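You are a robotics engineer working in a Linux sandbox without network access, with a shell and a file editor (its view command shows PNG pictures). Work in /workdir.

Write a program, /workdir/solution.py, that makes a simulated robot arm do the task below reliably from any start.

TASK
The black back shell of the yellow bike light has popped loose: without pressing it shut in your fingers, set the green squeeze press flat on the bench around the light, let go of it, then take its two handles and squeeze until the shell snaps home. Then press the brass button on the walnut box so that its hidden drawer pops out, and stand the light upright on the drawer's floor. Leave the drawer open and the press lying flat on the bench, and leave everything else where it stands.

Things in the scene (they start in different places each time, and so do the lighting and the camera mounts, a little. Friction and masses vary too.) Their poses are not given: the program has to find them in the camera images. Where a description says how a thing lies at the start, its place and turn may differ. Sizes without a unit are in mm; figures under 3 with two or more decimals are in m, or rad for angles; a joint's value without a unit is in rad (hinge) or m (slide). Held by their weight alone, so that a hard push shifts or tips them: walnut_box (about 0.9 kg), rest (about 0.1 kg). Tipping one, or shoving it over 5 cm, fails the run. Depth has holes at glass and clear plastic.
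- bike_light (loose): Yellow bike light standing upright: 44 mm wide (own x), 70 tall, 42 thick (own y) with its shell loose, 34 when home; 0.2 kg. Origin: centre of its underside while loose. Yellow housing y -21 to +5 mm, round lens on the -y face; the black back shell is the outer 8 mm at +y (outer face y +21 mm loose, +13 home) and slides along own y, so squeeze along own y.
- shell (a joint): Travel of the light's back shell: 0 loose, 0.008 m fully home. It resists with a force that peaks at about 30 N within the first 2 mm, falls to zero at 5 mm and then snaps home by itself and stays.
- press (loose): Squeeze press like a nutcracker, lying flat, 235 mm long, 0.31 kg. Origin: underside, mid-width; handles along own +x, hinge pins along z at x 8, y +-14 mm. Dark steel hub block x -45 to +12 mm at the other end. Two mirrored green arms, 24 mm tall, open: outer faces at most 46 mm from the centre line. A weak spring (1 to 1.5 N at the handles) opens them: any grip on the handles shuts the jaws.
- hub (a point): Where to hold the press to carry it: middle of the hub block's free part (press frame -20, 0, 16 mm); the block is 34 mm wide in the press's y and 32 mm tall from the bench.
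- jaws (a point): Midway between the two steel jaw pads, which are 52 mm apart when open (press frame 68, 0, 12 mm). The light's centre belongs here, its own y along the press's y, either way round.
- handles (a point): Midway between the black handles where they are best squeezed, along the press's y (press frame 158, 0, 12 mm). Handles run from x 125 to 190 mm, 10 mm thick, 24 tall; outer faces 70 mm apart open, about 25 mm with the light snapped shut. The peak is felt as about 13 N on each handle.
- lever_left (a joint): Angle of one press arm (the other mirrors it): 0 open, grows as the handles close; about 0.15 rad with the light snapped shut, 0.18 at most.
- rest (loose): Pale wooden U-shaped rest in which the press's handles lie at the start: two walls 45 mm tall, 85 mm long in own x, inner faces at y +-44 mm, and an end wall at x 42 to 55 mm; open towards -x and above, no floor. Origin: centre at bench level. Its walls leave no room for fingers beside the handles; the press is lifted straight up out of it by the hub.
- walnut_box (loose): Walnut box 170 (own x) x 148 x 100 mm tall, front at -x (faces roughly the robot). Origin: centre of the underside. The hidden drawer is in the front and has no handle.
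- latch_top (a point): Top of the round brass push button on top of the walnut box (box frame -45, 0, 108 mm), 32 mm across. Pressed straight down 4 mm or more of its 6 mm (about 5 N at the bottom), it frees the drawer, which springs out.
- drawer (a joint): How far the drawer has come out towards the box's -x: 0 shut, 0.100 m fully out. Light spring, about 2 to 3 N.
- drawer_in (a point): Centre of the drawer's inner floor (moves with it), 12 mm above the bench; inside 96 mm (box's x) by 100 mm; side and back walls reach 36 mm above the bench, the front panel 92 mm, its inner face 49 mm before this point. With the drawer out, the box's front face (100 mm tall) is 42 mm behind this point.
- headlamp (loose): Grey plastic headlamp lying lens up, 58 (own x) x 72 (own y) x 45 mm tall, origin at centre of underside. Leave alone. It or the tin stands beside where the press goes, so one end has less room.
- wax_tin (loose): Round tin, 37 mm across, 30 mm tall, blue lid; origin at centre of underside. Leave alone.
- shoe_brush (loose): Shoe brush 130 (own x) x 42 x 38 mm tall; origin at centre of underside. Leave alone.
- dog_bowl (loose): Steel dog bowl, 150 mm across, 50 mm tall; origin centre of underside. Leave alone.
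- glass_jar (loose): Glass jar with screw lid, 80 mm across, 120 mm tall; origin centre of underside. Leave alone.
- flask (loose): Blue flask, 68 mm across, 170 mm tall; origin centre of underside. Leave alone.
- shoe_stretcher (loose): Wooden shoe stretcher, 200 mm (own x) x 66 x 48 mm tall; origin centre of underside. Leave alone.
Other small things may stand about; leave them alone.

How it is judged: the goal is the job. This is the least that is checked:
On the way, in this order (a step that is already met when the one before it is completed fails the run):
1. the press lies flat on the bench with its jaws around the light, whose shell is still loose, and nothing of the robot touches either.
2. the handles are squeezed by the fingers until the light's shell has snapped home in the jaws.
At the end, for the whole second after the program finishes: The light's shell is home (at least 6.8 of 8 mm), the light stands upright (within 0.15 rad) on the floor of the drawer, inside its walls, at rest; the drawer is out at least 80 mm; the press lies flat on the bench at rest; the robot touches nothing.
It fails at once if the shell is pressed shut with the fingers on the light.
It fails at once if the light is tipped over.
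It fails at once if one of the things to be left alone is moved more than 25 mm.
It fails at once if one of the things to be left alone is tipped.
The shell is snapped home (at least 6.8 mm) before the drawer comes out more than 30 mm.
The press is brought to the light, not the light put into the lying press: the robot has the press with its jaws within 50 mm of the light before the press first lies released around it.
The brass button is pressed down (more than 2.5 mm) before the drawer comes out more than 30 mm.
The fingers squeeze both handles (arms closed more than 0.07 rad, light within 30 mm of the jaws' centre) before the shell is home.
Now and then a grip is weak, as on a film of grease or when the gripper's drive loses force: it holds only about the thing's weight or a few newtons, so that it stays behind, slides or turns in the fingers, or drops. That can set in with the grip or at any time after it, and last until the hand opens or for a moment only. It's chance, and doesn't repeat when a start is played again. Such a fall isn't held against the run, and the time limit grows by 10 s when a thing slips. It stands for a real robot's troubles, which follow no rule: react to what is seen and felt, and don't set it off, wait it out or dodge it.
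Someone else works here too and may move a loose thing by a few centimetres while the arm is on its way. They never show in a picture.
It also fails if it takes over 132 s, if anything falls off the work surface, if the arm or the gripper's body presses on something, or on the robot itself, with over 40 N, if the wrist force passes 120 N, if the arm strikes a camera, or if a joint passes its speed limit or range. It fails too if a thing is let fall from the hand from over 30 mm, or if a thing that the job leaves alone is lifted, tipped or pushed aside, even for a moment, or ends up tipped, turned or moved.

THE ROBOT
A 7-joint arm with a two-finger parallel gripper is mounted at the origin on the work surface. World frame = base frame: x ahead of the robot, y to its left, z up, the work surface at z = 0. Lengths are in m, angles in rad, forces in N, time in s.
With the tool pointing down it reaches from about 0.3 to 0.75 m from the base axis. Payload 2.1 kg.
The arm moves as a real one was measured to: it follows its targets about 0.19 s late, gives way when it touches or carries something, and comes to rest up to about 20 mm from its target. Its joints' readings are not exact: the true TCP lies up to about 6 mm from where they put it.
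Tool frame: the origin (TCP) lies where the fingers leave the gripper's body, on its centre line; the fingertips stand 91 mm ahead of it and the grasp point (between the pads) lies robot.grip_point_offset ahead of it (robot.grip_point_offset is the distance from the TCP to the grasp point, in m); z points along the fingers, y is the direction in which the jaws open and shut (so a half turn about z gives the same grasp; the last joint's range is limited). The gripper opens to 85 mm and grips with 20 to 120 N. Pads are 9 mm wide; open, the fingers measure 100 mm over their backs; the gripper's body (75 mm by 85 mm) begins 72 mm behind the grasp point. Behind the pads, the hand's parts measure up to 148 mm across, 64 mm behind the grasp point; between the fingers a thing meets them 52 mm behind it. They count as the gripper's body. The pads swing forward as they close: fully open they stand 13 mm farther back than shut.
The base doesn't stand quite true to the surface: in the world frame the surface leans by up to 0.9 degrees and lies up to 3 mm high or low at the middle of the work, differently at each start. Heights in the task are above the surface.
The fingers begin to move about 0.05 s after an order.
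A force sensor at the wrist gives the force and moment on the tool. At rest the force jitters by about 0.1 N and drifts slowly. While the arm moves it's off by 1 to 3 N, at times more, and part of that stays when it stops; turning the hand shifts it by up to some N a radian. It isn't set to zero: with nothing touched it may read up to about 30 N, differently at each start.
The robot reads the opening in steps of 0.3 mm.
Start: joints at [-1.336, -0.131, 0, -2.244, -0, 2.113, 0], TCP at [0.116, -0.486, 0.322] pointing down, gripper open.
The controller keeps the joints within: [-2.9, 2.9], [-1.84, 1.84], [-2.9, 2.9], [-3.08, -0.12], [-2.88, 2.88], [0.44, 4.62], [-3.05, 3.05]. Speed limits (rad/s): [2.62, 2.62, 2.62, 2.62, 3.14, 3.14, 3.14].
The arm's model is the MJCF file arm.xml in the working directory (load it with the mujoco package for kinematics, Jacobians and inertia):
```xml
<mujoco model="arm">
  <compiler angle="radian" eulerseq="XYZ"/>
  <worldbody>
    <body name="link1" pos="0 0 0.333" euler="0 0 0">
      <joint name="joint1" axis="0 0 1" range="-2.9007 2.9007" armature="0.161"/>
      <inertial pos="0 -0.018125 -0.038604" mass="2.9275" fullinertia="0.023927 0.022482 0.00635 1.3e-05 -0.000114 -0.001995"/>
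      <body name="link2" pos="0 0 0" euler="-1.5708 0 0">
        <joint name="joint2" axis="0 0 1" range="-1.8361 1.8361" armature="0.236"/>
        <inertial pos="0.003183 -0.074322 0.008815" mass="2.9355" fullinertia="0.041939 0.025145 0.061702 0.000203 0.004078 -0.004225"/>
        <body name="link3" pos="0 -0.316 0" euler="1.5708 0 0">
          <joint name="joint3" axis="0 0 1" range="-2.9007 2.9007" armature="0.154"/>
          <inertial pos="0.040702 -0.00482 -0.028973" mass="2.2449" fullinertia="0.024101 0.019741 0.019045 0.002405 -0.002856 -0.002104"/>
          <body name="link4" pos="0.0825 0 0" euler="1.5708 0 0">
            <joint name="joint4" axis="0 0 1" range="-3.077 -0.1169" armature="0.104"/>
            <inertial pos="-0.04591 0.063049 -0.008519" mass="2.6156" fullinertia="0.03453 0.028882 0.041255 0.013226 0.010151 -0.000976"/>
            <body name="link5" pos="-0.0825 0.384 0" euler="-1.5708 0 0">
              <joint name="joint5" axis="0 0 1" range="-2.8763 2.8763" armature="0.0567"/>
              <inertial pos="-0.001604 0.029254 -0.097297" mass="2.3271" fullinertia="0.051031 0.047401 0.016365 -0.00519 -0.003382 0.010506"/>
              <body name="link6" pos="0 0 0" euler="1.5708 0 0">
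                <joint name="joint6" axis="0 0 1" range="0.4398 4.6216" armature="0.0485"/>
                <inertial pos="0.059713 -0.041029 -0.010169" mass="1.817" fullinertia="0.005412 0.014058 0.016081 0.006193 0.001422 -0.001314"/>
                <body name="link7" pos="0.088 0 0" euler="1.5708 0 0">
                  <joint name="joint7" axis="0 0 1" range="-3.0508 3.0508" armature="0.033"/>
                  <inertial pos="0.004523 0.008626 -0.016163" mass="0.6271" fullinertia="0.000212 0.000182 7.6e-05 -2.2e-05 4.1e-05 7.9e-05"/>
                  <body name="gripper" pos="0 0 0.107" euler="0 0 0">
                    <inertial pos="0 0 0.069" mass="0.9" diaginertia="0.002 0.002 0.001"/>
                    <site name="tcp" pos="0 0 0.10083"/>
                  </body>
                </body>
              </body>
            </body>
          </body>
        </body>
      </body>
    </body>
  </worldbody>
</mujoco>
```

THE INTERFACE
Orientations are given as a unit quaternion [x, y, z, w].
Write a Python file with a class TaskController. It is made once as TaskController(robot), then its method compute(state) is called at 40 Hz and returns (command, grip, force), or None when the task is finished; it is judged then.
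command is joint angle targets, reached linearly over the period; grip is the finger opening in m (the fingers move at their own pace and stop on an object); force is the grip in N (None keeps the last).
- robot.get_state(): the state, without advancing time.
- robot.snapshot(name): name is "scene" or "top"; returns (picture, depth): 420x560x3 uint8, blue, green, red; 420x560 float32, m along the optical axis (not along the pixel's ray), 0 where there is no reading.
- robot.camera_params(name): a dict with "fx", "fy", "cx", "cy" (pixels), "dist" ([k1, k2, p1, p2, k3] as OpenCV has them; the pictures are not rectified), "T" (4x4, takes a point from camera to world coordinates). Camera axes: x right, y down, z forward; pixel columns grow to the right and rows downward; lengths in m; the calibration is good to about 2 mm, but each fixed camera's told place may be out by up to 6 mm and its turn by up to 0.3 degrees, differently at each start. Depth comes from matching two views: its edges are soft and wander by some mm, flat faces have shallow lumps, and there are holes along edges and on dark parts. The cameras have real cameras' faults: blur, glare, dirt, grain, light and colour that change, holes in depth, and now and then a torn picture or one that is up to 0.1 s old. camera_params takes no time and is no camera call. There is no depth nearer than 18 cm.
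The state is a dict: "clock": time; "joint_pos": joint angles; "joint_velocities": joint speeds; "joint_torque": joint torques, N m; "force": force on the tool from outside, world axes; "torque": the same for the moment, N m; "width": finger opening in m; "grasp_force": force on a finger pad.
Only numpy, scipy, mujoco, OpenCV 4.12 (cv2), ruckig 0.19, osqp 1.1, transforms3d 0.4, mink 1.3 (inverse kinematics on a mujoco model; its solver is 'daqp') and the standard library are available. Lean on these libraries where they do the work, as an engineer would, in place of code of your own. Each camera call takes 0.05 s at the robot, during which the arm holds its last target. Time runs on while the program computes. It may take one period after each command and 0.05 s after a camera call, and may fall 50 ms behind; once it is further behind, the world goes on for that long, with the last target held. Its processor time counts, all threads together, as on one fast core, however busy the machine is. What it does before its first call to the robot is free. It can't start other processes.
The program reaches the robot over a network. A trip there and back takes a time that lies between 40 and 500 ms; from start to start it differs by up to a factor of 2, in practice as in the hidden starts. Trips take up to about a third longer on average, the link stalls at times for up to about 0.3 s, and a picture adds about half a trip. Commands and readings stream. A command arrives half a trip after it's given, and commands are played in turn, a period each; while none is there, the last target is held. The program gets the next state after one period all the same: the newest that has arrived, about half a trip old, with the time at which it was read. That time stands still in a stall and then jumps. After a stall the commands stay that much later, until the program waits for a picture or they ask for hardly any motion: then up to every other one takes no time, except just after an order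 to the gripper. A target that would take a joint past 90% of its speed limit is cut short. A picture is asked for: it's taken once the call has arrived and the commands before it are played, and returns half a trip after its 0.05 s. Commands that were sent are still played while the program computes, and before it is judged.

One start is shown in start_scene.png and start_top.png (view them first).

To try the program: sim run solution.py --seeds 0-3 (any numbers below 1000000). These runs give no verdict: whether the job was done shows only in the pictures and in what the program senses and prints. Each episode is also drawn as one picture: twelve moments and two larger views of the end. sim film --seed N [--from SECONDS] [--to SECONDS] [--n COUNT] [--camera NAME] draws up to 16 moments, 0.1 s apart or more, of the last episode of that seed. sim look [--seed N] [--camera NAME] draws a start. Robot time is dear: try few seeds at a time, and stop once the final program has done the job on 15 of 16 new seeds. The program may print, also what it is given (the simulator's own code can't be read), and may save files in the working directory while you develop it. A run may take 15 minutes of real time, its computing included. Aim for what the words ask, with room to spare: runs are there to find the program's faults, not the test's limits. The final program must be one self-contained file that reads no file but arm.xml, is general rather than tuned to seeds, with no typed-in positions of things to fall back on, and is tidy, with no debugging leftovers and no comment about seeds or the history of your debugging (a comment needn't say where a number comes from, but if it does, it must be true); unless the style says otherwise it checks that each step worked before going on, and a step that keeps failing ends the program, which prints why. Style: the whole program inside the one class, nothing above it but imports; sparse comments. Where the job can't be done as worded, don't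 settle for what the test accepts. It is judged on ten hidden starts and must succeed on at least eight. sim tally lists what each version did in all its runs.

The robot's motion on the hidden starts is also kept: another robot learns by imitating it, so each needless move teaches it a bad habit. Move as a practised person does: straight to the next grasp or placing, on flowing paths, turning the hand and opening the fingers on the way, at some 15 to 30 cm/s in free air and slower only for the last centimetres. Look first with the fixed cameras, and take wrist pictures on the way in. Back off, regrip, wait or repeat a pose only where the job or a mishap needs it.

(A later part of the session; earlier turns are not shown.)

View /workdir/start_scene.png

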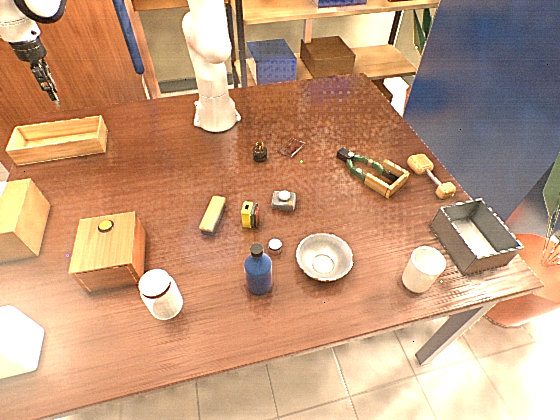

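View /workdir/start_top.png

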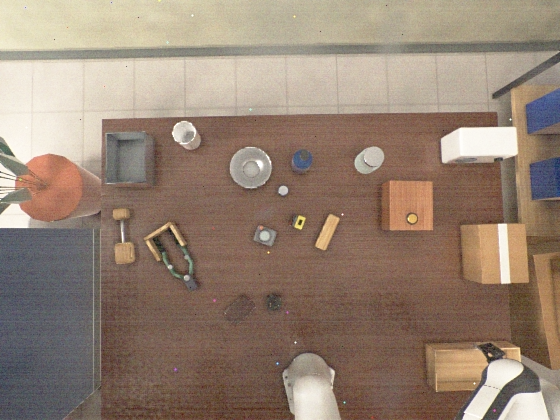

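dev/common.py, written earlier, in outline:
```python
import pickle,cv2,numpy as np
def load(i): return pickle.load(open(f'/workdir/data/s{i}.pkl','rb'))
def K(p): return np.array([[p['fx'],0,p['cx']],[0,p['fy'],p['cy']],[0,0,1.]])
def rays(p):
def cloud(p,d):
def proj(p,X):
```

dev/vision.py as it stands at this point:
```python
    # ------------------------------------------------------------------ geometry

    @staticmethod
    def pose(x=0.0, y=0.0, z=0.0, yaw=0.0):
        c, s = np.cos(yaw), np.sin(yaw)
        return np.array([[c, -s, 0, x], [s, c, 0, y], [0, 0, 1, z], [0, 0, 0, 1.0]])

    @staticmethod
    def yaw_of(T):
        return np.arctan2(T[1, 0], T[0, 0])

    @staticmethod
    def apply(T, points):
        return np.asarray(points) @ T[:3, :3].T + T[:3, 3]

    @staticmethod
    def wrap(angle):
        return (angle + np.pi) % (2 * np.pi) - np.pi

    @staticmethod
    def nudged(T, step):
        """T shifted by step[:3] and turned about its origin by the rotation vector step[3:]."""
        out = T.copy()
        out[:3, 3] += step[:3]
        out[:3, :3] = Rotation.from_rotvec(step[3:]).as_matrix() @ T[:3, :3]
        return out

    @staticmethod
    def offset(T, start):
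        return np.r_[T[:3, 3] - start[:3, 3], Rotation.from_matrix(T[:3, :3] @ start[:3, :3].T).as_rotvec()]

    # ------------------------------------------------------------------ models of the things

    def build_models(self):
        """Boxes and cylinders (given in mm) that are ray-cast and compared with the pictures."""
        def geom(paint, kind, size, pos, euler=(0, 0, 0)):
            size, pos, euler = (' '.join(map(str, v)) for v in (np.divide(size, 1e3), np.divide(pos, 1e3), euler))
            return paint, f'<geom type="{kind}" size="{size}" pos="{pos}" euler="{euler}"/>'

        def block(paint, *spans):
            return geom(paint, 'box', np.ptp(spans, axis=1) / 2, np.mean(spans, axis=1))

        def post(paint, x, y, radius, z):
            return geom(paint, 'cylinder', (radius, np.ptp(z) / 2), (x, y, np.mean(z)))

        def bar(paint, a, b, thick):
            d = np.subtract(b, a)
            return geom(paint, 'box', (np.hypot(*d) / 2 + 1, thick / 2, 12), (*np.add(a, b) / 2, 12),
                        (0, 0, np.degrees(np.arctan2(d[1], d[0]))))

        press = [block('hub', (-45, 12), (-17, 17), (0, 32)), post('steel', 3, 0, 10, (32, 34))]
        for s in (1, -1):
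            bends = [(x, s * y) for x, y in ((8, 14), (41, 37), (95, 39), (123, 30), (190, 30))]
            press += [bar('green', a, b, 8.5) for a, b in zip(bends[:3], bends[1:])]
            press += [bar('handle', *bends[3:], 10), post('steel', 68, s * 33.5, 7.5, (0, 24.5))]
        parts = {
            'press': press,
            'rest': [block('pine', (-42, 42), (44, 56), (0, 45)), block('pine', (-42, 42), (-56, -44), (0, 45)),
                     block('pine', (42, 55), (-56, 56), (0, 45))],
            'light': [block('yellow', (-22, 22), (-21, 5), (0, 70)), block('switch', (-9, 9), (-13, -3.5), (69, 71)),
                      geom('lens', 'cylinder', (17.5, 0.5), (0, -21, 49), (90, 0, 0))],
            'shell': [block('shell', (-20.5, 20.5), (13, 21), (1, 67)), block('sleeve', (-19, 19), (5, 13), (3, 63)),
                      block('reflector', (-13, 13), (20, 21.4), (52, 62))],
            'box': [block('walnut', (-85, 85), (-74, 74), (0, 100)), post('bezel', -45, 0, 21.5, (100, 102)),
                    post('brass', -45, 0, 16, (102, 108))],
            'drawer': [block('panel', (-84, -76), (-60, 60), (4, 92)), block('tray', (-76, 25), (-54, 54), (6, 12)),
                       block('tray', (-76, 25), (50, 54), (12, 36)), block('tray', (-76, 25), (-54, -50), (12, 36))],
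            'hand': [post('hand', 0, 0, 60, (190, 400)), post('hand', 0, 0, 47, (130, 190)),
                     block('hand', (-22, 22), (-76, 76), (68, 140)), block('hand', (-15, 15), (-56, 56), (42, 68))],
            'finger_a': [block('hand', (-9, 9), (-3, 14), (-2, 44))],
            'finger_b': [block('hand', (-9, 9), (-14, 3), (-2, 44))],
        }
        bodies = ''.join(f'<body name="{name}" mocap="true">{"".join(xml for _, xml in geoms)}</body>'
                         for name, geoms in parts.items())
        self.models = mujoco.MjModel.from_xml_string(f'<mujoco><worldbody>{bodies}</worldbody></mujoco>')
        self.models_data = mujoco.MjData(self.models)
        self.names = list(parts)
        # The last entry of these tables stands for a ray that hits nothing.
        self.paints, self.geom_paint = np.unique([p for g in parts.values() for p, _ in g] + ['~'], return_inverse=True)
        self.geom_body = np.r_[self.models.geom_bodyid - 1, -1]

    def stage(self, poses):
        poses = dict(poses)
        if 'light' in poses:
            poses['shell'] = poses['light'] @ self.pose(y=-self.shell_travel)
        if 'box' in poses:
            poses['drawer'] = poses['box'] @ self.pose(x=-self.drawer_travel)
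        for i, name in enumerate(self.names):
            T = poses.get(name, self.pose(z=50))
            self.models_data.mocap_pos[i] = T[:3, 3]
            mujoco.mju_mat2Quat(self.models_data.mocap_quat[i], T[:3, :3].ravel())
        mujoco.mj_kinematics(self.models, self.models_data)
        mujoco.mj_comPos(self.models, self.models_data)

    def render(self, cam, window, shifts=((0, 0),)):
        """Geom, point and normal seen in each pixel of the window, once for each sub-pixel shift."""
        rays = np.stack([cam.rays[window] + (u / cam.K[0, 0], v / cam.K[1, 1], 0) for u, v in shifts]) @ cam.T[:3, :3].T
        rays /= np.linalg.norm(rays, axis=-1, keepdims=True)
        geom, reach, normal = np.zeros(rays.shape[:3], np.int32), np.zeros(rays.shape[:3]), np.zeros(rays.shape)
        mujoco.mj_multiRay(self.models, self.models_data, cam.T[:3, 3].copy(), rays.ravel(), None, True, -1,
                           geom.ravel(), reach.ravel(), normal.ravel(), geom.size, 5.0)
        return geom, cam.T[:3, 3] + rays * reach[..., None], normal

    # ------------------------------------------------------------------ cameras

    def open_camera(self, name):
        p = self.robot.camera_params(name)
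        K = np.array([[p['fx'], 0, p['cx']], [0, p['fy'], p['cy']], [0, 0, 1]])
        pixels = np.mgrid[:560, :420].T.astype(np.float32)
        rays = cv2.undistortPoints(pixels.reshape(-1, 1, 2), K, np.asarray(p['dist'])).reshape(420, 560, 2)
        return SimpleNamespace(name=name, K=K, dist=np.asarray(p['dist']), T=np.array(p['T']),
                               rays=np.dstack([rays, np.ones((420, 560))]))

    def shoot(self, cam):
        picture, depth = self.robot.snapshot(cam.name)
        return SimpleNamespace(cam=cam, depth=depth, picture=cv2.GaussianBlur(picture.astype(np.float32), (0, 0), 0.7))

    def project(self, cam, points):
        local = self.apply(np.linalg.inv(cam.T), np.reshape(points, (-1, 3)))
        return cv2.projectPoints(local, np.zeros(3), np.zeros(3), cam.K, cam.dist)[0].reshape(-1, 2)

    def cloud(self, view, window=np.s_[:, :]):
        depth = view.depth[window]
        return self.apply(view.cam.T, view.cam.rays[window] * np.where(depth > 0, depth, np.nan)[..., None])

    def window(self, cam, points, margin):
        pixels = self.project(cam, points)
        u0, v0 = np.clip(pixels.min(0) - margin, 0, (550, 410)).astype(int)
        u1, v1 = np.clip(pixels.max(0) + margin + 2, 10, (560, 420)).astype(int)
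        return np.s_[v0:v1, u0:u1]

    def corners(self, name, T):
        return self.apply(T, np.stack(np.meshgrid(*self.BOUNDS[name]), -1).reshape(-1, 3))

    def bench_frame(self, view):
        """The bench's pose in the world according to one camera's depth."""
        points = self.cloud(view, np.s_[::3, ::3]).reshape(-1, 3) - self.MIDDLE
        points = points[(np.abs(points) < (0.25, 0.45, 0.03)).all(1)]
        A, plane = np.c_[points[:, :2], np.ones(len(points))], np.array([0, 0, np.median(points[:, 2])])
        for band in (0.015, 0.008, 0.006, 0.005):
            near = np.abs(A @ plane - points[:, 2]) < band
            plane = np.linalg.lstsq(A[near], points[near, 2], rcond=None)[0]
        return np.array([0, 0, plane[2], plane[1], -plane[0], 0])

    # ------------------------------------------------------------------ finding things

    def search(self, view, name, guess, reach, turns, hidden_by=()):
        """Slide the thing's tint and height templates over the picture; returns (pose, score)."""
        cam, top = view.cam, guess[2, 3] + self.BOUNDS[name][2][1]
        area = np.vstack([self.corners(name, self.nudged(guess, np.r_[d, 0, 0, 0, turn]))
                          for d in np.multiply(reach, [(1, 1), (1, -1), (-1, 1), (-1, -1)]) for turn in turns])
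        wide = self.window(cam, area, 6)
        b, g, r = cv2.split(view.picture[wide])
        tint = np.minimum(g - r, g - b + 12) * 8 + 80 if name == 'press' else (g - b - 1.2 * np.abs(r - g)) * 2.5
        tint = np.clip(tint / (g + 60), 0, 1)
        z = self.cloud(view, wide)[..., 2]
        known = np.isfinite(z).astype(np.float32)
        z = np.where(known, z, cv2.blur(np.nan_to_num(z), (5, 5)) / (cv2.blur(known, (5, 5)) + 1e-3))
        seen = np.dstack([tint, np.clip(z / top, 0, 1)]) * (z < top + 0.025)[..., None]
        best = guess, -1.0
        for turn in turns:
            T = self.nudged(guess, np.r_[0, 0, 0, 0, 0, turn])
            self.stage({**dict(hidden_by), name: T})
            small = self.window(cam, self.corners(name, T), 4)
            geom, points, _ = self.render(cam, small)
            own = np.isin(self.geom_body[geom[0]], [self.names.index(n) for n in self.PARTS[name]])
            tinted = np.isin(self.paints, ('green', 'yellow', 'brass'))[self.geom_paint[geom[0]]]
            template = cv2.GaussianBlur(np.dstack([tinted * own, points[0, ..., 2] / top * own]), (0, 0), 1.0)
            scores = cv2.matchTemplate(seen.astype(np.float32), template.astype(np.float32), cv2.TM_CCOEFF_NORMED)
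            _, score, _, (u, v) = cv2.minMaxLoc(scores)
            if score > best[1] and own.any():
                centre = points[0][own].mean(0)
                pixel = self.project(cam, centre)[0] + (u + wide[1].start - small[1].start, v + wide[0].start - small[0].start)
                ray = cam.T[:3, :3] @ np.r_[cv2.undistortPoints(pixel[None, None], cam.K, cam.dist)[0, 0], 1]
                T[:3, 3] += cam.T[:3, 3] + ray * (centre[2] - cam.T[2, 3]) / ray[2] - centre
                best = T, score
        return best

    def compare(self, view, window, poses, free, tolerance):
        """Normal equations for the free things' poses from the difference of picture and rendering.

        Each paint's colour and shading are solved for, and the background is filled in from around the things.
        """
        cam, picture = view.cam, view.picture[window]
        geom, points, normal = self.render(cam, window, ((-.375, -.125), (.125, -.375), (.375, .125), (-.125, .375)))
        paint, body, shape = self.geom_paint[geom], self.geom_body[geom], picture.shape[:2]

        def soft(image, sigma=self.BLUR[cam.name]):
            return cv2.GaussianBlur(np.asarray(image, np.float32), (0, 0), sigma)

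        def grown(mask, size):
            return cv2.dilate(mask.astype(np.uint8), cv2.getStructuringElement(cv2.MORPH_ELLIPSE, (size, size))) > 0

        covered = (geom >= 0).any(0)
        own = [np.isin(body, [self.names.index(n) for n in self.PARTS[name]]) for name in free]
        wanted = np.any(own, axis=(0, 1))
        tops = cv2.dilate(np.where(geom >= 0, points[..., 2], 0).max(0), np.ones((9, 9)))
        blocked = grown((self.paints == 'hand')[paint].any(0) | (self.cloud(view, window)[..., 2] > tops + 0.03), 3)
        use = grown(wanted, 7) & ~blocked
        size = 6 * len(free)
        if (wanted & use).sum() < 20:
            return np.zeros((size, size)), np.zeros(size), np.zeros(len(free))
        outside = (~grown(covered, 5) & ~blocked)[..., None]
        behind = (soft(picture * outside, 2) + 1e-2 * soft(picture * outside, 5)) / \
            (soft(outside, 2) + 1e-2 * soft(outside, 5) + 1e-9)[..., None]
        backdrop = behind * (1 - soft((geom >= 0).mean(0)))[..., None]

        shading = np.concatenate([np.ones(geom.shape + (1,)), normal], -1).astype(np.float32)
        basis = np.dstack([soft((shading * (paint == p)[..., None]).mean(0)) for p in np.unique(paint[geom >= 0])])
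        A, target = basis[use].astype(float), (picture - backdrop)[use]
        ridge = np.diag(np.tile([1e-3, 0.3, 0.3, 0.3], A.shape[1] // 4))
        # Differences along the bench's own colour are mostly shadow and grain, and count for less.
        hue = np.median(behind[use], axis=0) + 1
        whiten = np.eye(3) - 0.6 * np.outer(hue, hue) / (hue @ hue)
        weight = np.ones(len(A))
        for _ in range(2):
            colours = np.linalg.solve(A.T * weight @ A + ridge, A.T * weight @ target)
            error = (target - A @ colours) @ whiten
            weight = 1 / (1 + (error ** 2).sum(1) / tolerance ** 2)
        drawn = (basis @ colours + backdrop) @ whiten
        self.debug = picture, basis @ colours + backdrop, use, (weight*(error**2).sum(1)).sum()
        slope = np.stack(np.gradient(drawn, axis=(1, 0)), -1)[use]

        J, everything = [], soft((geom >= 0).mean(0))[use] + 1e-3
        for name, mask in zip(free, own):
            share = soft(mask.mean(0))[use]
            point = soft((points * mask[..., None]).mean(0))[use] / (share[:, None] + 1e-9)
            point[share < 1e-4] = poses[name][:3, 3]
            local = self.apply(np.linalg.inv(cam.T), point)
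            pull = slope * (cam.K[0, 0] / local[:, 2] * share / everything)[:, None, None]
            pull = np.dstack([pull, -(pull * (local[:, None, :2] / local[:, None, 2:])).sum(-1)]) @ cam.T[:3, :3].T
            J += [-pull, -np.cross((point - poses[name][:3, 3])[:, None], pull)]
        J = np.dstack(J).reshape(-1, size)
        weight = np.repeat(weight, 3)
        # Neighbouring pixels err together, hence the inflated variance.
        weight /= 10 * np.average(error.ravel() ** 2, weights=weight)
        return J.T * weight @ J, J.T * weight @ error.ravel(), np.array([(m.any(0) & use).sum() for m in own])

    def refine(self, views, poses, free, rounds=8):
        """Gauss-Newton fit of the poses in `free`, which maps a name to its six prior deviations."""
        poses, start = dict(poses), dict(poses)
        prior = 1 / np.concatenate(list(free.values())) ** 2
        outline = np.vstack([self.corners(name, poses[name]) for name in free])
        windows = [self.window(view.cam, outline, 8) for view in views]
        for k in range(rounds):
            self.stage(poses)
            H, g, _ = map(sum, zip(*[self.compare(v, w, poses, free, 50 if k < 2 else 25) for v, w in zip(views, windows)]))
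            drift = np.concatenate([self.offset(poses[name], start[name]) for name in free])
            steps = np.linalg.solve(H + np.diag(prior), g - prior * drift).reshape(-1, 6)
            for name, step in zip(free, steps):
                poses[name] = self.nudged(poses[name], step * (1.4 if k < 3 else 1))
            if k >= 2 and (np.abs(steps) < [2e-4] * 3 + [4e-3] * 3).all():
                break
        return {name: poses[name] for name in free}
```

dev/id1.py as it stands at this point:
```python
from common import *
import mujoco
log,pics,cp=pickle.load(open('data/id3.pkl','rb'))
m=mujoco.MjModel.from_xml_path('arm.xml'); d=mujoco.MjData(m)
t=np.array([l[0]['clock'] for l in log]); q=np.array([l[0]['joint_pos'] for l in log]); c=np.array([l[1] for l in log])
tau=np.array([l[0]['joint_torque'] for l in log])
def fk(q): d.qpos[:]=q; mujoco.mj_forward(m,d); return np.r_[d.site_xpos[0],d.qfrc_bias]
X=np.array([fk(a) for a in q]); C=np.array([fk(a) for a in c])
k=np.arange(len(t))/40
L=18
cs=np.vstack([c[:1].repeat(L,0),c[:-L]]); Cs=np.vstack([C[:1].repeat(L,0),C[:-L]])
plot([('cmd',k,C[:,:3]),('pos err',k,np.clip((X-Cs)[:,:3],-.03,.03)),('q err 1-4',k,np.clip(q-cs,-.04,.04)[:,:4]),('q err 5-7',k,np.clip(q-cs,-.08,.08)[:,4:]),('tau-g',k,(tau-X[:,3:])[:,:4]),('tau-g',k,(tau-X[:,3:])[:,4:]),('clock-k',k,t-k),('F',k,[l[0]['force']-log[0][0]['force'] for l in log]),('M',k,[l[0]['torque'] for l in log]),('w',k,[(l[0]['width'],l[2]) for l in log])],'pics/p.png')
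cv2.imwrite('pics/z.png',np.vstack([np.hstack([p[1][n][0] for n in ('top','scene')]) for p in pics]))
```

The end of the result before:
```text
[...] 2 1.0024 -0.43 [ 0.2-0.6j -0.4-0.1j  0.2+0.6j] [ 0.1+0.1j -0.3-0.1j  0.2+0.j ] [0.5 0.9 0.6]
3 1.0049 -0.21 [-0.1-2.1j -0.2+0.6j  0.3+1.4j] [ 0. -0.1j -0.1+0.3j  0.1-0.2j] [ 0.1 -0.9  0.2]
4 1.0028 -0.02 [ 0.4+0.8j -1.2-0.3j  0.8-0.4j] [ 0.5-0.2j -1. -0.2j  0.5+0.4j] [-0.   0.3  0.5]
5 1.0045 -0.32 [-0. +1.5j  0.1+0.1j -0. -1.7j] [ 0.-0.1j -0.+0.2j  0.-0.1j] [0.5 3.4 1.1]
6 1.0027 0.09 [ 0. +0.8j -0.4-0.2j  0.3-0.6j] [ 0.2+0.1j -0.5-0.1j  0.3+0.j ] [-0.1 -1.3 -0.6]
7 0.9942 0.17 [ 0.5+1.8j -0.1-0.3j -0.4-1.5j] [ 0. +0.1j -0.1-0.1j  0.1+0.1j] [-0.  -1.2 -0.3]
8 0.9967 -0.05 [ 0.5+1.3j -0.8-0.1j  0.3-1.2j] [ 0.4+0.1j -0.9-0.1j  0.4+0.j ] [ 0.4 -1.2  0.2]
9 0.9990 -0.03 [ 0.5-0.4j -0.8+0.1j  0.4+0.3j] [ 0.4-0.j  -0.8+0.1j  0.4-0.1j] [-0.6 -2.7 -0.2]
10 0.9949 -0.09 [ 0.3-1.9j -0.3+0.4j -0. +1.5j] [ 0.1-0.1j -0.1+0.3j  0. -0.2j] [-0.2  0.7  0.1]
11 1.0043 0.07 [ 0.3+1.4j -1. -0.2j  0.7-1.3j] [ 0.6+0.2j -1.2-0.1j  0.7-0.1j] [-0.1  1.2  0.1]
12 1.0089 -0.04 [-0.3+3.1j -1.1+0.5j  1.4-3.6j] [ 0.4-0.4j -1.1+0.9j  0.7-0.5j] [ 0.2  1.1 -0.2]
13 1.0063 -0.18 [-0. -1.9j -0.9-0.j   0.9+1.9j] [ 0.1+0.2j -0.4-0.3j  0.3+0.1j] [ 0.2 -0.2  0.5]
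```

```bash
cd /workdir; cat > dev/head.py <<'E'
from collections import deque
from types import SimpleNamespace

import cv2
import mink
import mujoco
import numpy as np
import ruckig
from scipy.spatial.transform import Rotation


class TaskController:
    """Snaps the bike light shut with the press, then stands it in the walnut box's drawer.

    Poses are 4x4 matrices in the bench frame (z = 0 on the bench). A hand pose has its origin at the shut
    fingertips, z up the hand and y along the jaws' travel; a waypoint is the same as (x, y, z, yaw, pitch).
    """

    class Mishap(Exception):
        """A step went wrong in a way that another try may mend."""

E
cat > dev/const.py <<'E'
    DT = 0.025
    TIP = 0.091
    OPEN = 0.085
    HOME = np.array([-1.336, -0.131, 0, -2.244, 0, 2.113, 0])

    # The arm's servo, friction and unmodelled load, fitted to logged free motion.
    STIFFNESS = np.diag([40., 30, 50, 25, 35, 25, 10]), np.diag([400., 400, 400, 15, 15, 15])
    DAMPING = np.diag([4., 6, 5, 5, 3, 2, 1]), np.diag([37., 37, 37, 2, 2, 2])
    FRICTION = np.array([0.85, 1.02, 0.76, 1.02, 0.68, 0.85, 0.44])
    TORQUE_OFFSET = np.array([0, 0.2, 0.25, 0.17, -0.07, -0.03, -0.09])
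    BARE_LOAD = np.array([0.255, -0.028, 0.012])  # kg, and its moments along the tool's x and y in kg m

    MIDDLE = np.array([0.5, 0.0, 0.0])  # of the arm's reach
    BLUR = {'top': 0.8, 'scene': 0.65}
    BOUNDS = {'press': ((-.045, .190), (-.046, .046), (0, .034)), 'rest': ((-.043, .055), (-.057, .057), (0, .045)),
              'light': ((-.022, .022), (-.021, .021), (0, .071)), 'box': ((-.085, .085), (-.074, .074), (0, .108)),
              'drawer': ((-.085, .025), (-.062, .062), (0, .092))}
    PARTS = {'press': ['press'], 'rest': ['rest'], 'light': ['light', 'shell'], 'box': ['box'], 'drawer': ['drawer']}
    FOUND = {'press': 0.4, 'light': 0.6, 'box': 0.6}
    LYING = np.array([0.02, 0.02, 1e-5, 1e-5, 1e-5, 0.3])
    HUB, JAWS, HANDLES, REST = -0.020, 0.068, 0.158, 0.149  # along the press's x

    def __init__(self, robot):
        cv2.setNumThreads(1)
        self.robot = robot
        self.build_models()
        self.arm = mujoco.MjModel.from_xml_path('arm.xml')
        self.sensed = mujoco.MjData(self.arm)
        self.ik = mink.Configuration(self.arm, self.HOME)
        self.ik_tasks = [mink.FrameTask('tcp', 'site', 1.0, 0.5), mink.PostureTask(self.arm, [0, 0, 0.1, 0, 0, 0, 0])]
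        self.ik_tasks[1].set_target(self.HOME)
        self.ik_limits = [mink.ConfigurationLimit(self.arm)]
        self.state = robot.get_state()
        self.ik.update(np.array(self.state['joint_pos']))
        self.joint_speed, self.slip_side, self.trim = np.zeros((3, 7))
        self.planned = deque([self.ik.q] * 60, maxlen=60)
        self.wrenches = deque(maxlen=8)
        self.load = np.zeros(3)
        self.grip, self.grip_force = self.OPEN, 40.0
        self.touching = False
        self.things, self.shell_travel, self.drawer_travel = {}, 0.0, 0.0
        self.job = self.run()

    def compute(self, state):
        self.state = state
        self.wrenches.append(np.r_[state['force'], state['torque']])
        try:
            next(self.job)
        except StopIteration:
            return None
        return self.servo(), self.grip, self.grip_force

E
cat > dev/see.py <<'E'
    def find(self, view, name):
        """Search the whole reach for a thing lying on the bench."""
        turns = {'box': np.arange(-4, 5) * 0.2, 'press': np.arange(36) * np.pi / 18, 'light': np.arange(16) * np.pi / 8}
        T, _ = self.search(view, name, self.pose(*self.MIDDLE), (0.22, 0.45), turns[name])
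        T, score = self.search(view, name, T, 0.015, np.arange(24) * np.pi / 12 if name == 'light' else np.arange(-2, 3) * 0.06)
        if score < self.FOUND[name]:
            raise self.Mishap(f'the {name} is not to be seen')
        return T

    def survey(self):
        """First look: level both cameras on the bench, find the things, and make the cameras agree on them."""
        self.cams = [self.open_camera(name) for name in ('top', 'scene')]
        views, clocks = [], []
        for cam in self.cams:
            views.append(self.shoot(cam))
            clocks.append(self.robot.get_state()['clock'])
        self.lag = int(np.clip((clocks[1] - clocks[0] - 0.05) / 1.5 + 0.1, 0.15, 0.65) / self.DT)
        middle, planes = self.pose(*self.MIDDLE), []
        for view in views:
            view.cam.gain += 0.6 * self.bench_frame(view)[2] / view.cam.T[2, 3]
            planes.append(self.bench_frame(view))
            view.cam.T = middle @ np.linalg.inv(self.nudged(middle, planes[-1])) @ view.cam.T
        self.bench = self.nudged(middle, np.mean(planes, axis=0)) @ np.linalg.inv(middle)
        self.at = self.waypoint(self.hand())

        things, spots = {name: self.find(views[0], name) for name in self.FOUND}, []
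        for view in views:
            for name in self.FOUND:
                things[name] = self.search(view, name, things[name], 0.02, [0])[0]
            things['rest'] = things['press'] @ self.pose(self.REST)
            for group in (['box'], ['press', 'rest'], ['light']):
                things.update(self.refine([view], things, dict.fromkeys(group, self.LYING)))
            spots.append(np.array([complex(*things[name][:2, 3]) for name in self.FOUND]))
        agreed = np.mean(spots, axis=0)
        for cam, own in zip(self.cams, spots):
            factor, shift = np.polyfit(own, agreed, 1)
            if np.abs(own * factor + shift - agreed).max() > 0.004:
                raise self.Mishap('the cameras disagree on where the things are')
            place = factor * complex(*cam.T[:2, 3]) + shift
            cam.T = self.nudged(cam.T, np.r_[0, 0, 0, 0, 0, np.angle(factor)])
            cam.T[:3, 3] = place.real, place.imag, cam.T[2, 3] * abs(factor)
            cam.gain *= abs(factor)
        for name, spot in zip(self.FOUND, agreed):
            things[name][:2, 3] = spot.real, spot.imag
        things['rest'] = things['press'] @ self.pose(self.REST)
        for group in (['box'], ['press', 'rest'], ['light']):
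            things.update(self.refine(views, things, dict.fromkeys(group, self.LYING)))
        self.things = things
        self.map_clutter(views[0])

    def map_clutter(self, view):
        """Keep the points of everything on the bench that has no model."""
        view.depth = cv2.medianBlur(view.depth, 3)
        points = self.cloud(view).reshape(-1, 3)
        distance = np.hypot(points[:, 0], points[:, 1])
        points = points[(points[:, 2] > 0.016) & (points[:, 2] < 0.22) & (distance > 0.2) & (distance < 1.0)]
        for name, T in self.things.items():
            low, high = np.transpose(self.BOUNDS[name])
            local = self.apply(np.linalg.inv(T), points)
            points = points[((local < low - 0.014) | (local > high + 0.014)).any(1)]
        self.clutter = points[::2]

    def obstacles(self, without=()):
        points = [self.clutter]
        for name, T in self.layout().items():
            if name in self.BOUNDS and name not in without:
                x, y, z = self.BOUNDS[name]
                grid = np.meshgrid(np.linspace(*x, 14), np.linspace(*y, 10), z[1])
                points.append(self.apply(T, np.stack(grid, -1).reshape(-1, 3)))
        return np.vstack(points)

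    def layout(self):
        """The things together with the drawer and the hand, as they are now believed to be."""
        hand, half = self.hand(), self.state['width'] / 2
        back = self.swing(2 * half)
        return {**self.things, 'drawer': self.things['box'] @ self.pose(-self.drawer_travel), 'hand': hand,
                'finger_a': hand @ self.pose(0, half, back), 'finger_b': hand @ self.pose(0, -half, back)}

    def look(self, cams):
        yield from self.wait(0.15)
        views = [self.shoot(cam) for cam in cams]
        self.state = self.robot.get_state()
        self.planned.extend([self.ik.q] * self.lag)
        return views

    def track(self, views, name, also=()):
        """Find a thing again near where it was; returns how far it has moved."""
        before, layout = self.things[name], self.layout()
        turns = np.arange(-3, 4) * (0.13 if name == 'light' else 0.07)
        T, score = max((self.search(view, name, before, 0.06, turns, layout) for view in views), key=lambda hit: hit[1])
        if score < self.FOUND[name]:
            raise self.Mishap(f'the {name} is not where it was')
        if np.linalg.norm((T - before)[:2, 3]) > 0.006 or abs(self.offset(T, before)[5]) > 0.2:
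            for other in (name, *also):
                self.things[other] = T @ np.linalg.inv(before) @ self.things[other]
        self.things.update(self.refine(views, self.layout(), dict.fromkeys((name, *also), self.LYING)))
        return np.linalg.norm((self.things[name] - before)[:2, 3])

E
cat > dev/motion.py <<'E'
    # ------------------------------------------------------------------ the arm

    @staticmethod
    def swing(width):
        """How far the fingertips stand back from their shut place at this opening."""
        return 0.0567 - np.sqrt(0.057 ** 2 - (width / 2 - 0.006) ** 2)

    def frame(self, waypoint):
        T = self.pose(*waypoint[:3])
        T[:3, :3] = Rotation.from_euler('ZY', waypoint[3:]).as_matrix()
        return T

    def waypoint(self, T):
        return np.r_[T[:3, 3], self.yaw_of(T), -np.arcsin(T[2, 0])]

    def hand(self):
        self.sensed.qpos[:] = self.state['joint_pos']
        mujoco.mj_kinematics(self.arm, self.sensed)
        T = self.pose(*self.sensed.site_xpos[0])
        T[:3, :3] = self.sensed.site_xmat[0].reshape(3, 3) * (1, -1, -1)
        return np.linalg.inv(self.bench) @ T @ self.pose(z=-self.TIP)

    def servo(self):
        """Joint targets, offset so that the arm's soft servo supplies the torque the planned motion needs."""
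        T = self.bench @ self.frame(self.at) @ self.pose(z=self.TIP) @ np.diag([1, -1, -1, 1])
        self.ik_tasks[0].set_target(mink.SE3.from_matrix(T))
        for _ in range(2):
            self.ik.integrate_inplace(mink.solve_ik(self.ik, self.ik_tasks, 1.0, 'daqp', 1e-6, limits=self.ik_limits), 1.0)
        q, data = self.ik.q, self.ik.data
        speed = (q - self.planned[-1]) / self.DT
        acceleration = np.clip((speed - self.joint_speed) / self.DT, -4, 4)
        self.joint_speed = speed
        self.planned.append(q)

        J, inertial = np.zeros((6, 7)), np.zeros(7)
        mujoco.mj_jacBody(self.arm, data, J[:3], J[3:], self.arm.nbody - 1)
        mujoco.mj_crb(self.arm, data)
        mujoco.mj_mulM(self.arm, data, inertial, acceleration)
        K, D = (joint + J.T @ tool @ J for joint, tool in (self.STIFFNESS, self.DAMPING))
        load = 9.81 * (self.BARE_LOAD + self.load)
        weight = J.T @ np.r_[0, 0, load[0], np.cross(T[:3, :2] @ load[1:], (0, 0, 1))]

        # The reading is late by an uncertain time: only its distance from a stretch of the past plan is an error.
        past, read = np.array(self.planned)[-self.lag - 5:-self.lag + 3], self.state['joint_pos']
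        error = (np.clip(read, past.min(0), past.max(0)) - read) * (not self.touching)
        error -= np.clip(error, -4e-4, 4e-4)
        lean = speed * self.DT / 1e-3 + np.clip(error / 0.01, -0.15, 0.15) * (np.abs(speed) < 0.02)
        self.slip_side = np.clip(self.slip_side + np.clip(lean, -0.35, 0.35), -1, 1)
        self.trim = np.clip(self.trim + 0.7 * self.DT * K @ np.clip(error, -0.004, 0.004), -self.FRICTION, self.FRICTION)
        torque = D @ speed + inertial + weight + self.TORQUE_OFFSET + 0.92 * self.FRICTION * self.slip_side + self.trim
        return q + np.linalg.solve(K, torque)

    def wrench(self, samples=3):
        return np.mean(list(self.wrenches)[-samples:], axis=0)

    # ------------------------------------------------------------------ moves

    def leg(self, delta, speed, acceleration=0.6):
        """A jerk-limited straight move, as offsets from its start, one row a period."""
        length = max(np.linalg.norm(delta[:3]), 0.2 * np.linalg.norm(delta[3:]), 1e-5)
        order, trajectory = ruckig.InputParameter(1), ruckig.Trajectory(1)
        order.target_position = [length]
        order.max_velocity, order.max_acceleration, order.max_jerk = [speed], [acceleration], [3.0]
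        ruckig.Ruckig(1).calculate(order, trajectory)
        times = np.arange(self.DT, trajectory.duration + self.DT, self.DT)
        return np.outer([trajectory.at_time(min(t, trajectory.duration))[0][0] / length for t in times], delta)

    def blend(self, *legs):
        """Path from here that adds up overlapping legs, each given as (first period, offsets)."""
        count = max(start + len(leg) for start, leg in legs)
        return self.at + sum(np.pad(np.pad(leg, ((start, 0), (0, 0))), ((0, count - start - len(leg)), (0, 0)), 'edge')
                             for start, leg in legs)

    def follow(self, path, stop=None):
        """Play a path; if `stop` comes true on the way, brake and return True."""
        for waypoint in path:
            step, self.at = waypoint - self.at, waypoint
            yield
            if stop and stop():
                for share in np.linspace(1, 0, 3 + int(np.linalg.norm(step[:3]) / 0.001))[1:]:
                    self.at = self.at + share * step
                    yield
                return True
        return False

    def wait(self, seconds, stop=None):
        return (yield from self.follow([self.at] * int(seconds / self.DT), stop))

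    def move(self, goal, speed, stop=None):
        return (yield from self.follow(self.blend((0, self.leg(goal - self.at, speed))), stop))

    def descent(self, goal, slow_from, speed=0.15, creep=0.035):
        """Path that lines up over the goal as it starts down, and creeps from the height `slow_from` on."""
        up = np.array([0, 0, 1.0, 0, 0])
        slow_from = np.clip(slow_from, goal[2], self.at[2])
        across = self.leg((goal - self.at) * (1 - up), 0.1)
        quick, slow = self.leg(up * (slow_from - self.at[2]), speed), self.leg(up * (goal[2] - slow_from), creep)
        start = max(len(across) - 8, 0)
        return self.blend((0, across), (start, quick), (start + max(len(quick) - 9, 0), slow))

    def outline(self, width, held=None):
        """Boxes (x range, y range, underside) that the hand and what it holds take up, in the hand's frame."""
        boxes = [((-.008, .008), (-width / 2 - .01, width / 2 + .01), 0.0), ((-.02, .02), (-.076, .076), 0.06),
                 ((-.045, .045), (-.045, .045), 0.09), ((-.1, .1), (-.1, .1), 0.19)]
        if held:
            points = self.corners(held, self.in_hand)
            boxes.append((*np.c_[points.min(0), points.max(0)][:2], points[:, 2].min()))
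        return boxes

    def gaps(self, waypoint, boxes, points):
        """For each box, the points' horizontal distances from it and the hand heights that would clear them."""
        local = self.apply(np.linalg.inv(self.pose(*waypoint[:2], 0, waypoint[3])), points)
        for x, y, underside in boxes:
            beyond = np.abs(local[:, :2] - (np.mean(x), np.mean(y))) - (np.ptp(x) / 2, np.ptp(y) / 2)
            yield np.hypot(*np.maximum(beyond, 0).T), local[:, 2] - underside

    def route(self, start, goal, boxes, points, speed=0.28):
        """The level part of a journey, kept away from the arm's base, and the height needed along it."""
        across = self.leg((goal - start) * (1, 1, 0, 1, 1), speed)
        share, radius = np.linalg.norm(across, axis=1), np.hypot(*(start + across)[:, :2].T)
        share /= share[-1] + 1e-12
        bulge = max(min(0.35, radius[0], radius[-1]) - radius.min(), 0)
        across[:, :2] += np.outer(4 * share * (1 - share) * bulge / radius.min(), (start + across)[radius.argmin(), :2])
        line = (start + across)[:, :2]
        points = points[((points[:, :2] > line.min(0) - 0.26) & (points[:, :2] < line.max(0) + 0.26)).all(1)]
        needed = [max(np.max(height[gap < 0.02], initial=-1) for gap, height in self.gaps(start + offset, boxes, points))
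                  for offset in across[::4]]
        return across, np.repeat(needed, 4)[:len(across)] + 0.012

    def journey(self, goal, held=None, clear=0.0, speed=0.28):
        """One flowing path: up to at least `clear`, over whatever is in the way, and down to the goal."""
        up = np.array([0, 0, 1.0, 0, 0])
        across, needed = self.route(self.at, goal, self.outline(self.grip, held), self.obstacles([held]), speed)
        needed[np.linalg.norm(across[:, :2], axis=1) < 0.03].clip(min=clear)
        needed = np.maximum(needed, np.where(np.linalg.norm(across[:, :2], axis=1) < 0.03, clear, -1))
        cruise = max(needed.max() + 0.006, goal[2], self.at[2])
        rise = self.leg(up * (cruise - self.at[2]), 0.2)
        needed[np.abs(across * (1, 1, 0, 0.2, 0)).max(1) < 0.002] = -1
        needed[np.abs((across - across[-1]) * (1, 1, 0, 0.2, 0)).max(1) < 0.004] = -1

        def clears(path, start):
            return (path[start:start + len(across), 2] >= needed).all()

        start = next(k for k in range(len(rise) + 1) if clears(self.blend((0, rise), (k, across)), k))
        for pace in (0.05, 0.1, 0.2):
            sink = self.leg(up * (goal[2] - cruise), pace)
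            for k in range(max(start + len(across) - len(sink), len(rise) - 4, 0), start + len(across) + 3, 2):
                path = self.blend((0, rise), (start, across), (k, sink))
                if clears(path, start):
                    break
            if len(path) <= start + len(across) + 4:
                break
        return path

    def wrist_ok(self, waypoint):
        return abs(np.arctan2(waypoint[1], waypoint[0]) - waypoint[3]) < 2.85

    def over(self, T, z):
        """Waypoint above a pose, with the nearer of the two hand turns that give the same grasp."""
        options = [np.r_[T[:2, 3], z, self.yaw_of(T) + k * np.pi, 0] for k in range(-2, 3)]
        return min(filter(self.wrist_ok, options), key=lambda w: abs(w[3] - self.at[3]))

    def fingers(self, width, force, rise=0.0):
        """Order the fingers and wait until they have come to rest."""
        self.grip, self.grip_force = width, force
        start, widths = self.state['width'], deque(maxlen=5)

        def still():
            widths.append((self.state['clock'], self.state['width']))
            span = np.ptp(widths, axis=0)
            return span[0] > 0.07 and span[1] < 5e-4 and abs(self.state['width'] - start) > 0.002

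        yield from self.move(self.at + (0, 0, rise, 0, 0), 0.03)
        yield from self.wait(2.0, still)
        return self.state['width']

E
cat > dev/task.py <<'E'
    # ------------------------------------------------------------------ the job

    def run(self):
        for step in (self.survey, self.set_press, self.squeeze, self.open_drawer, self.stow_light):
            for _ in range(4):
                try:
                    yield from step() or ()
                    break
                except self.Mishap as mishap:
                    reason = f'{step.__name__}: {mishap}'
                    print(f'{self.state["clock"]:.1f} s, {reason}')
            else:
                print(f'Giving up: {reason}')
                return
        print(f'Done at {self.state["clock"]:.1f} s')

    def approach(self, name, spot, z, cams, also=()):
        """Go over a spot of a thing and look again, in case the thing was moved meanwhile."""
        for _ in range(3):
            yield from self.follow(self.journey(self.over(self.things[name] @ spot, z)))
            views = yield from self.look(cams)
            if self.track(views, name, also) < 0.045:
                return views
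        raise self.Mishap(f'the {name} does not stay put')

    def plan_placing(self):
        """Which end of the light the handles go to, and which way round the hand holds the hub."""
        press, light, options = self.things['press'], self.things['light'], []
        points = self.obstacles(['press', 'light'])
        for flip in (0, np.pi):
            self.in_hand = self.pose(yaw=flip) @ self.pose(-self.HUB, 0, -0.008)
            pick = self.waypoint(press @ np.linalg.inv(self.in_hand))
            for end in (0, np.pi):
                laid = light @ self.pose(yaw=end) @ self.pose(-self.JAWS)
                place = self.waypoint(laid @ np.linalg.inv(self.in_hand))
                place[3] = pick[3] + self.wrap(place[3] - pick[3])
                handles = self.waypoint(laid @ self.pose(self.HANDLES))
                room = min(np.min(gap[height > 0], initial=1) for waypoint, boxes in
                           ((place, self.outline(0.06, 'press')), (handles, self.outline(self.OPEN)))
                           for gap, height in self.gaps(waypoint, boxes, points))
                height = self.route(pick, place, self.outline(0.034, 'press'), points)[1].max()
                cost = (abs(place[3] - pick[3]) + 0.3 * abs(pick[3] - self.at[3]) + 15 * max(height - 0.1, 0)
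                        + 400 * max(0.018 - room, 0) + 40 * max(np.hypot(*handles[:2]) - 0.73, 0)
                        + 3 * max(-laid[0, 0] - 0.3, 0) + 100 * (not (self.wrist_ok(pick) and self.wrist_ok(place))))
                options.append((cost, flip, end, pick, room, height))
        print([np.round([o[0],o[1],o[2],o[4],o[5]],3).tolist() for o in options])
        return min(options, key=lambda option: option[0])[1:4]

    def set_press(self):
        flip, end, pick = self.plan_placing()
        self.grip = 0.07
        yield from self.follow(self.journey(np.r_[pick[:2], 0.06, pick[3:]]))
        yield from self.approach('press', self.pose(self.HUB), 0.06, self.cams[1:], ['rest'])
        yield from self.follow(self.descent(self.over(self.things['press'] @ self.pose(self.HUB), 0.008), 0.015))
        self.touching = True
        width = yield from self.fingers(0.0, 120)
        if abs(width - 0.034) > 0.004:
            raise self.Mishap('the hub was missed')
        grasp = self.hand()
        seen = np.linalg.inv(grasp @ self.pose(yaw=flip)) @ self.things['press']
        self.in_hand = np.linalg.inv(grasp) @ self.pose(*grasp[:2, 3], 0, self.yaw_of(grasp) + flip) @ self.pose(seen[0, 3])
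        self.load = 0.31 * np.array([1, np.cos(flip) * 0.065, 0])
        self.touching = False

        def placing(height):
            laid = self.things['light'] @ self.pose(yaw=end) @ self.pose(-self.JAWS, 0, height)
            goal = self.waypoint(laid @ np.linalg.inv(self.in_hand))
            goal[3] = self.at[3] + self.wrap(goal[3] - self.at[3])
            return goal

        yield from self.follow(self.journey(placing(0.088), 'press', 0.065))
        for _ in range(3):
            views = yield from self.look(self.cams)
            self.things['press'] = self.hand() @ self.in_hand
            self.things['press'] = self.search(views[1], 'press', self.things['press'], 0.02, [0], self.layout())[0]
            self.track(views, 'light')
            self.things.update(self.refine(views, self.layout(), {
                'press': np.array([0.01, 0.01, 0.002, 0.015, 0.015, 0.02]), 'light': self.LYING}))
            print('in hand change', self.offset(self.things['press'], self.hand() @ self.in_hand).round(4))
            self.in_hand = np.linalg.inv(self.hand()) @ self.things['press']
            if np.linalg.norm((placing(0.088) - self.at)[:2]) < 0.015:
                break
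            yield from self.move(placing(0.088), 0.15)
        rest = self.wrench()
        landed = yield from self.follow(self.descent(placing(-0.012), 0.012, 0.07), lambda: self.wrench()[2] - rest[2] > 3)
        self.touching = True
        self.things['press'] = self.hand() @ self.in_hand
        print('landed', landed, self.things['press'][2, 3])
        if self.things['press'][2, 3] > 0.015:
            raise self.Mishap('the press met something on the way down')
        self.load = np.zeros(3)
        yield from self.move(np.r_[self.at[:2], self.hand()[2, 3], self.at[3:]], 0.05)
        yield from self.fingers(0.06, 40)
        self.things['press'] = self.hand() @ self.in_hand
        self.things['press'] = self.pose(*self.things['press'][:2, 3], 0, self.yaw_of(self.things['press']))
        hub = self.things['press'] @ self.pose(self.HUB)
        error = self.apply(np.linalg.inv(hub), self.hand()[:3, 3])[1]
        self.learn(-error * hub[:3, 1])
        self.touching = False

    def learn(self, shift):
        """Take in that the hand is `shift` away from where its joints put it."""
        print('shift', shift.round(4))
        self.bench = self.bench @ self.pose(*-shift)
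        self.at = self.at + np.r_[shift, 0, 0]

    def squeeze(self):
        self.grip = self.OPEN
        yield from self.approach('press', self.pose(self.HANDLES), 0.05, self.cams[1:])
        print('light in press', self.offset(np.linalg.inv(self.things['press']) @ self.things['light'], np.eye(4)).round(4))
        yield from self.follow(self.descent(self.over(self.things['press'] @ self.pose(self.HANDLES), 0.0), 0.02))
        self.touching = True
        width = yield from self.fingers(0.0, 40, 0.005)
        print('squeezed', width)
        yield from self.fingers(self.OPEN, 40)
        self.touching = False
        if not 0.018 < width < 0.031:
            raise self.Mishap('the shell did not snap')
        self.shell_travel = 0.008

    def open_drawer(self):
        button = self.apply(self.things['box'], (-0.045, 0, 0))
        spot = np.linalg.inv(self.things['box']) @ self.pose(*button, np.clip(self.at[3], -1.2, 1.2))
        path = self.journey(self.over(self.things['box'] @ spot, 0.135))
        yield from self.follow(path, lambda: setattr(self, 'grip', 0.0 if self.hand()[2, 3] > 0.07 else self.grip))
        yield from self.approach('box', spot, 0.135, self.cams[1:])
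        rest = self.wrench()
        self.touching = True
        yield from self.follow(self.descent(self.over(self.things['box'] @ spot, 0.075), 0.112),
                               lambda: self.wrench()[2] - rest[2] > 6)
        print('button', self.hand()[2, 3])
        self.drawer_travel = 0.1
        yield from self.move(self.at + (0, 0, 0.03, 0, 0), 0.2)
        self.touching = False

    def stow_light(self):
        self.grip = 0.065
        self.things['light'] = self.things['light'] @ self.pose(y=0.004)
        spot = self.pose(y=-0.004)
        yield from self.approach('light', spot, 0.09, self.cams)
        yield from self.follow(self.descent(self.over(self.things['light'] @ spot, 0.036), 0.045))
        self.touching = True
        width = yield from self.fingers(0.0, 50)
        print('light width', width)
        grasp = self.hand()
        self.in_hand = np.linalg.inv(grasp) @ self.things['light']
        self.load = np.array([0.2, 0, 0])
        self.touching = False
        floor = self.things['box'] @ self.pose(-0.127 - 0.003)
        yield from self.follow(self.journey(self.over(floor, 0.15), 'light', 0.07))
        views = yield from self.look(self.cams)
        self.things['light'] = self.hand() @ self.in_hand
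        self.track(views, 'box')
        floor = self.things['box'] @ self.pose(-0.127 - 0.003)
        rest = self.wrench()
        landed = yield from self.follow(self.descent(self.over(floor, grasp[2, 3]), grasp[2, 3] + 0.022),
                                        lambda: self.wrench()[2] - rest[2] > 2.5)
        print('landed', landed, self.hand()[2, 3] - grasp[2, 3])
        self.touching = True
        self.load = np.zeros(3)
        yield from self.move(np.r_[self.at[:2], self.hand()[2, 3], self.at[3:]], 0.05)
        yield from self.fingers(0.06, 40)
        self.touching = False
        yield from self.move(np.r_[self.at[:2], 0.14, self.at[3:]], 0.2)
        yield from self.look(self.cams)
E
sed -i "s/T=np.array(p\['T'\]),/T=np.array(p['T']), gain=1.0,/; s/depth = view.depth\[window\]/depth = view.depth[window] * view.cam.gain/" dev/vision.py
python - <<'E'
s=open('/workdir/dev/vision.py').read()
s=s.replace("""        if 'box' in poses:
            poses['drawer'] = poses['box'] @ self.pose(x=-self.drawer_travel)
""","")
open('/workdir/dev/vision.py','w').write(s)
E
cat > dev/logger.py <<'E'

import pickle, time, traceback, os
Base = TaskController
class TaskController(Base):
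    def __init__(s, robot):
        s.L=[]; s.snaps=[]; s.fits=[]; s.t0=time.time_ns()
        Base.__init__(s, robot)
    def shoot(s, cam):
        v=Base.shoot(s,cam); s.snaps.append(dict(k=len(s.L),cam=cam.name,T=cam.T.copy(),gain=cam.gain,pic=v.picture.astype(np.float16),depth=v.depth,st=s.robot.get_state(),things={k:T.copy() for k,T in s.things.items()},bench=getattr(s,'bench',np.eye(4)).copy(),shell=s.shell_travel,drawer=s.drawer_travel,in_hand=getattr(s,'in_hand',None))); return v
    def compute(s, st):
        try: r=Base.compute(s,st)
        except Exception: print(traceback.format_exc()); r=None
        if r is not None: s.L.append(dict(st=st,at=s.at.copy(),q=s.ik.q,cmd=r[0],grip=r[1],hand=s.hand(),trim=s.trim.copy(),side=s.slip_side.copy(),lag=s.lag,touch=s.touching,load=s.load.copy()))
        if r is None or len(s.L)%200==0:
            pickle.dump(dict(L=s.L,snaps=s.snaps,things=s.things,cp={n:s.robot.camera_params(n) for n in ('top','scene')}),open('/workdir/data/run_%d.pkl'%s.t0,'wb'))
        return r
E
cat > dev/go.sh <<'E'
cd /workdir; cat dev/{head,const,vision,see,motion,task}.py > solution.py; cat solution.py dev/logger.py > dev/dbg.py
for s in "$@"; do sim run dev/dbg.py --seeds $s; mv data/run_*.pkl data/r$s.pkl; done
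E
cat > dev/pl.py <<'E'
from common import *
import sys
d=pickle.load(open(f'data/r{sys.argv[1]}.pkl','rb')); L=d['L']
if len(sys.argv)>2: L=[l for l in L if float(sys.argv[2])<l['st']['clock']<float(sys.argv[3])]
g=lambda k:np.array([l[k] for l in L]); s=lambda k:np.array([l['st'][k] for l in L])
t=s('clock'); at=g('at'); H=g('hand'); lag=L[0]['lag']; ad=np.vstack([at[:1].repeat(lag,0),at[:-lag]])
Rt=H[:,:3,:3]; ang=np.c_[(np.arctan2(Rt[:,1,0],Rt[:,0,0])-ad[:,3]+np.pi)%(2*np.pi)-np.pi,-Rt[:,2,0]-ad[:,4],Rt[:,2,1]]
plot([('at xy',t,at[:,:2]),('z',t,np.c_[at[:,2],H[:,2,3],s('width')]),('err',t,np.clip(H[:,:3,3]-ad[:,:3],-.008,.008)),('ang err',t,np.clip(ang,-.03,.03)),('trim',t,g('trim')),('F',t,s('force')-s('force')[0]),('M hand',t,np.einsum('nij,ni->nj',Rt,s('torque'))),('grasp',t,s('grasp_force'))],'pics/p.png',H=170)
E
bash dev/go.sh 3; python dev/pl.py 3
```

```text
seed 3: ran (7.53 s, 1.09 s of it while the program computed)
  peaks (forces smoothed over 0.04 s; joint_speed as a share of its limit): {'wrist_N': 9.17, 'joint_speed': 0.23}
  printed:
    [[6.907, 0.0, 0.0, 0.002, 0.065], [9.652, 0.0, 3.142, 0.007, 0.065], [107.85, 3.142, 0.0, 0.002, 0.065], [110.595, 3.142, 3.142, 0.007, 0.065]]
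    6.0 s, set_press: the hub was missed
    [[6.598, 0.0, 0.0, 0.002, 0.065], [9.355, 0.0, 3.142, 0.007, 0.065], [107.541, 3.142, 0.0, 0.002, 0.065], [110.297, 3.142, 3.142, 0.007, 0.065]]
    Traceback (most recent call last):
      File "/workdir/dev/dbg.py", line 776, in compute
        try: r=Base.compute(s,st)
               ~~~~~~~~~~~~^^^^^^
      File "/workdir/dev/dbg.py", line 69, in compute
        next(self.job)
        ~~~~^^^^^^^^^^
      File "/workdir/dev/dbg.py", line 607, in run
        yield from step() or ()
      File "/workdir/dev/dbg.py", line 652, in set_press
        yield from self.follow(self.journey(np.r_[pick[:2], 0.06, pick[3:]]))
                               ~~~~~~~~~~~~^^^^^^^^^^^^^^^^^^^^^^^^^^^^^^^^^
      File "/workdir/dev/dbg.py", line 575, in journey
        if len(path) <= start + len(across) + 4:
               ^^^^
    UnboundLocalError: cannot access local variable 'path' where it is not associated with a value
seed 3 drawn, picture: /workdir/pics/film_17_3.png
1 run
```

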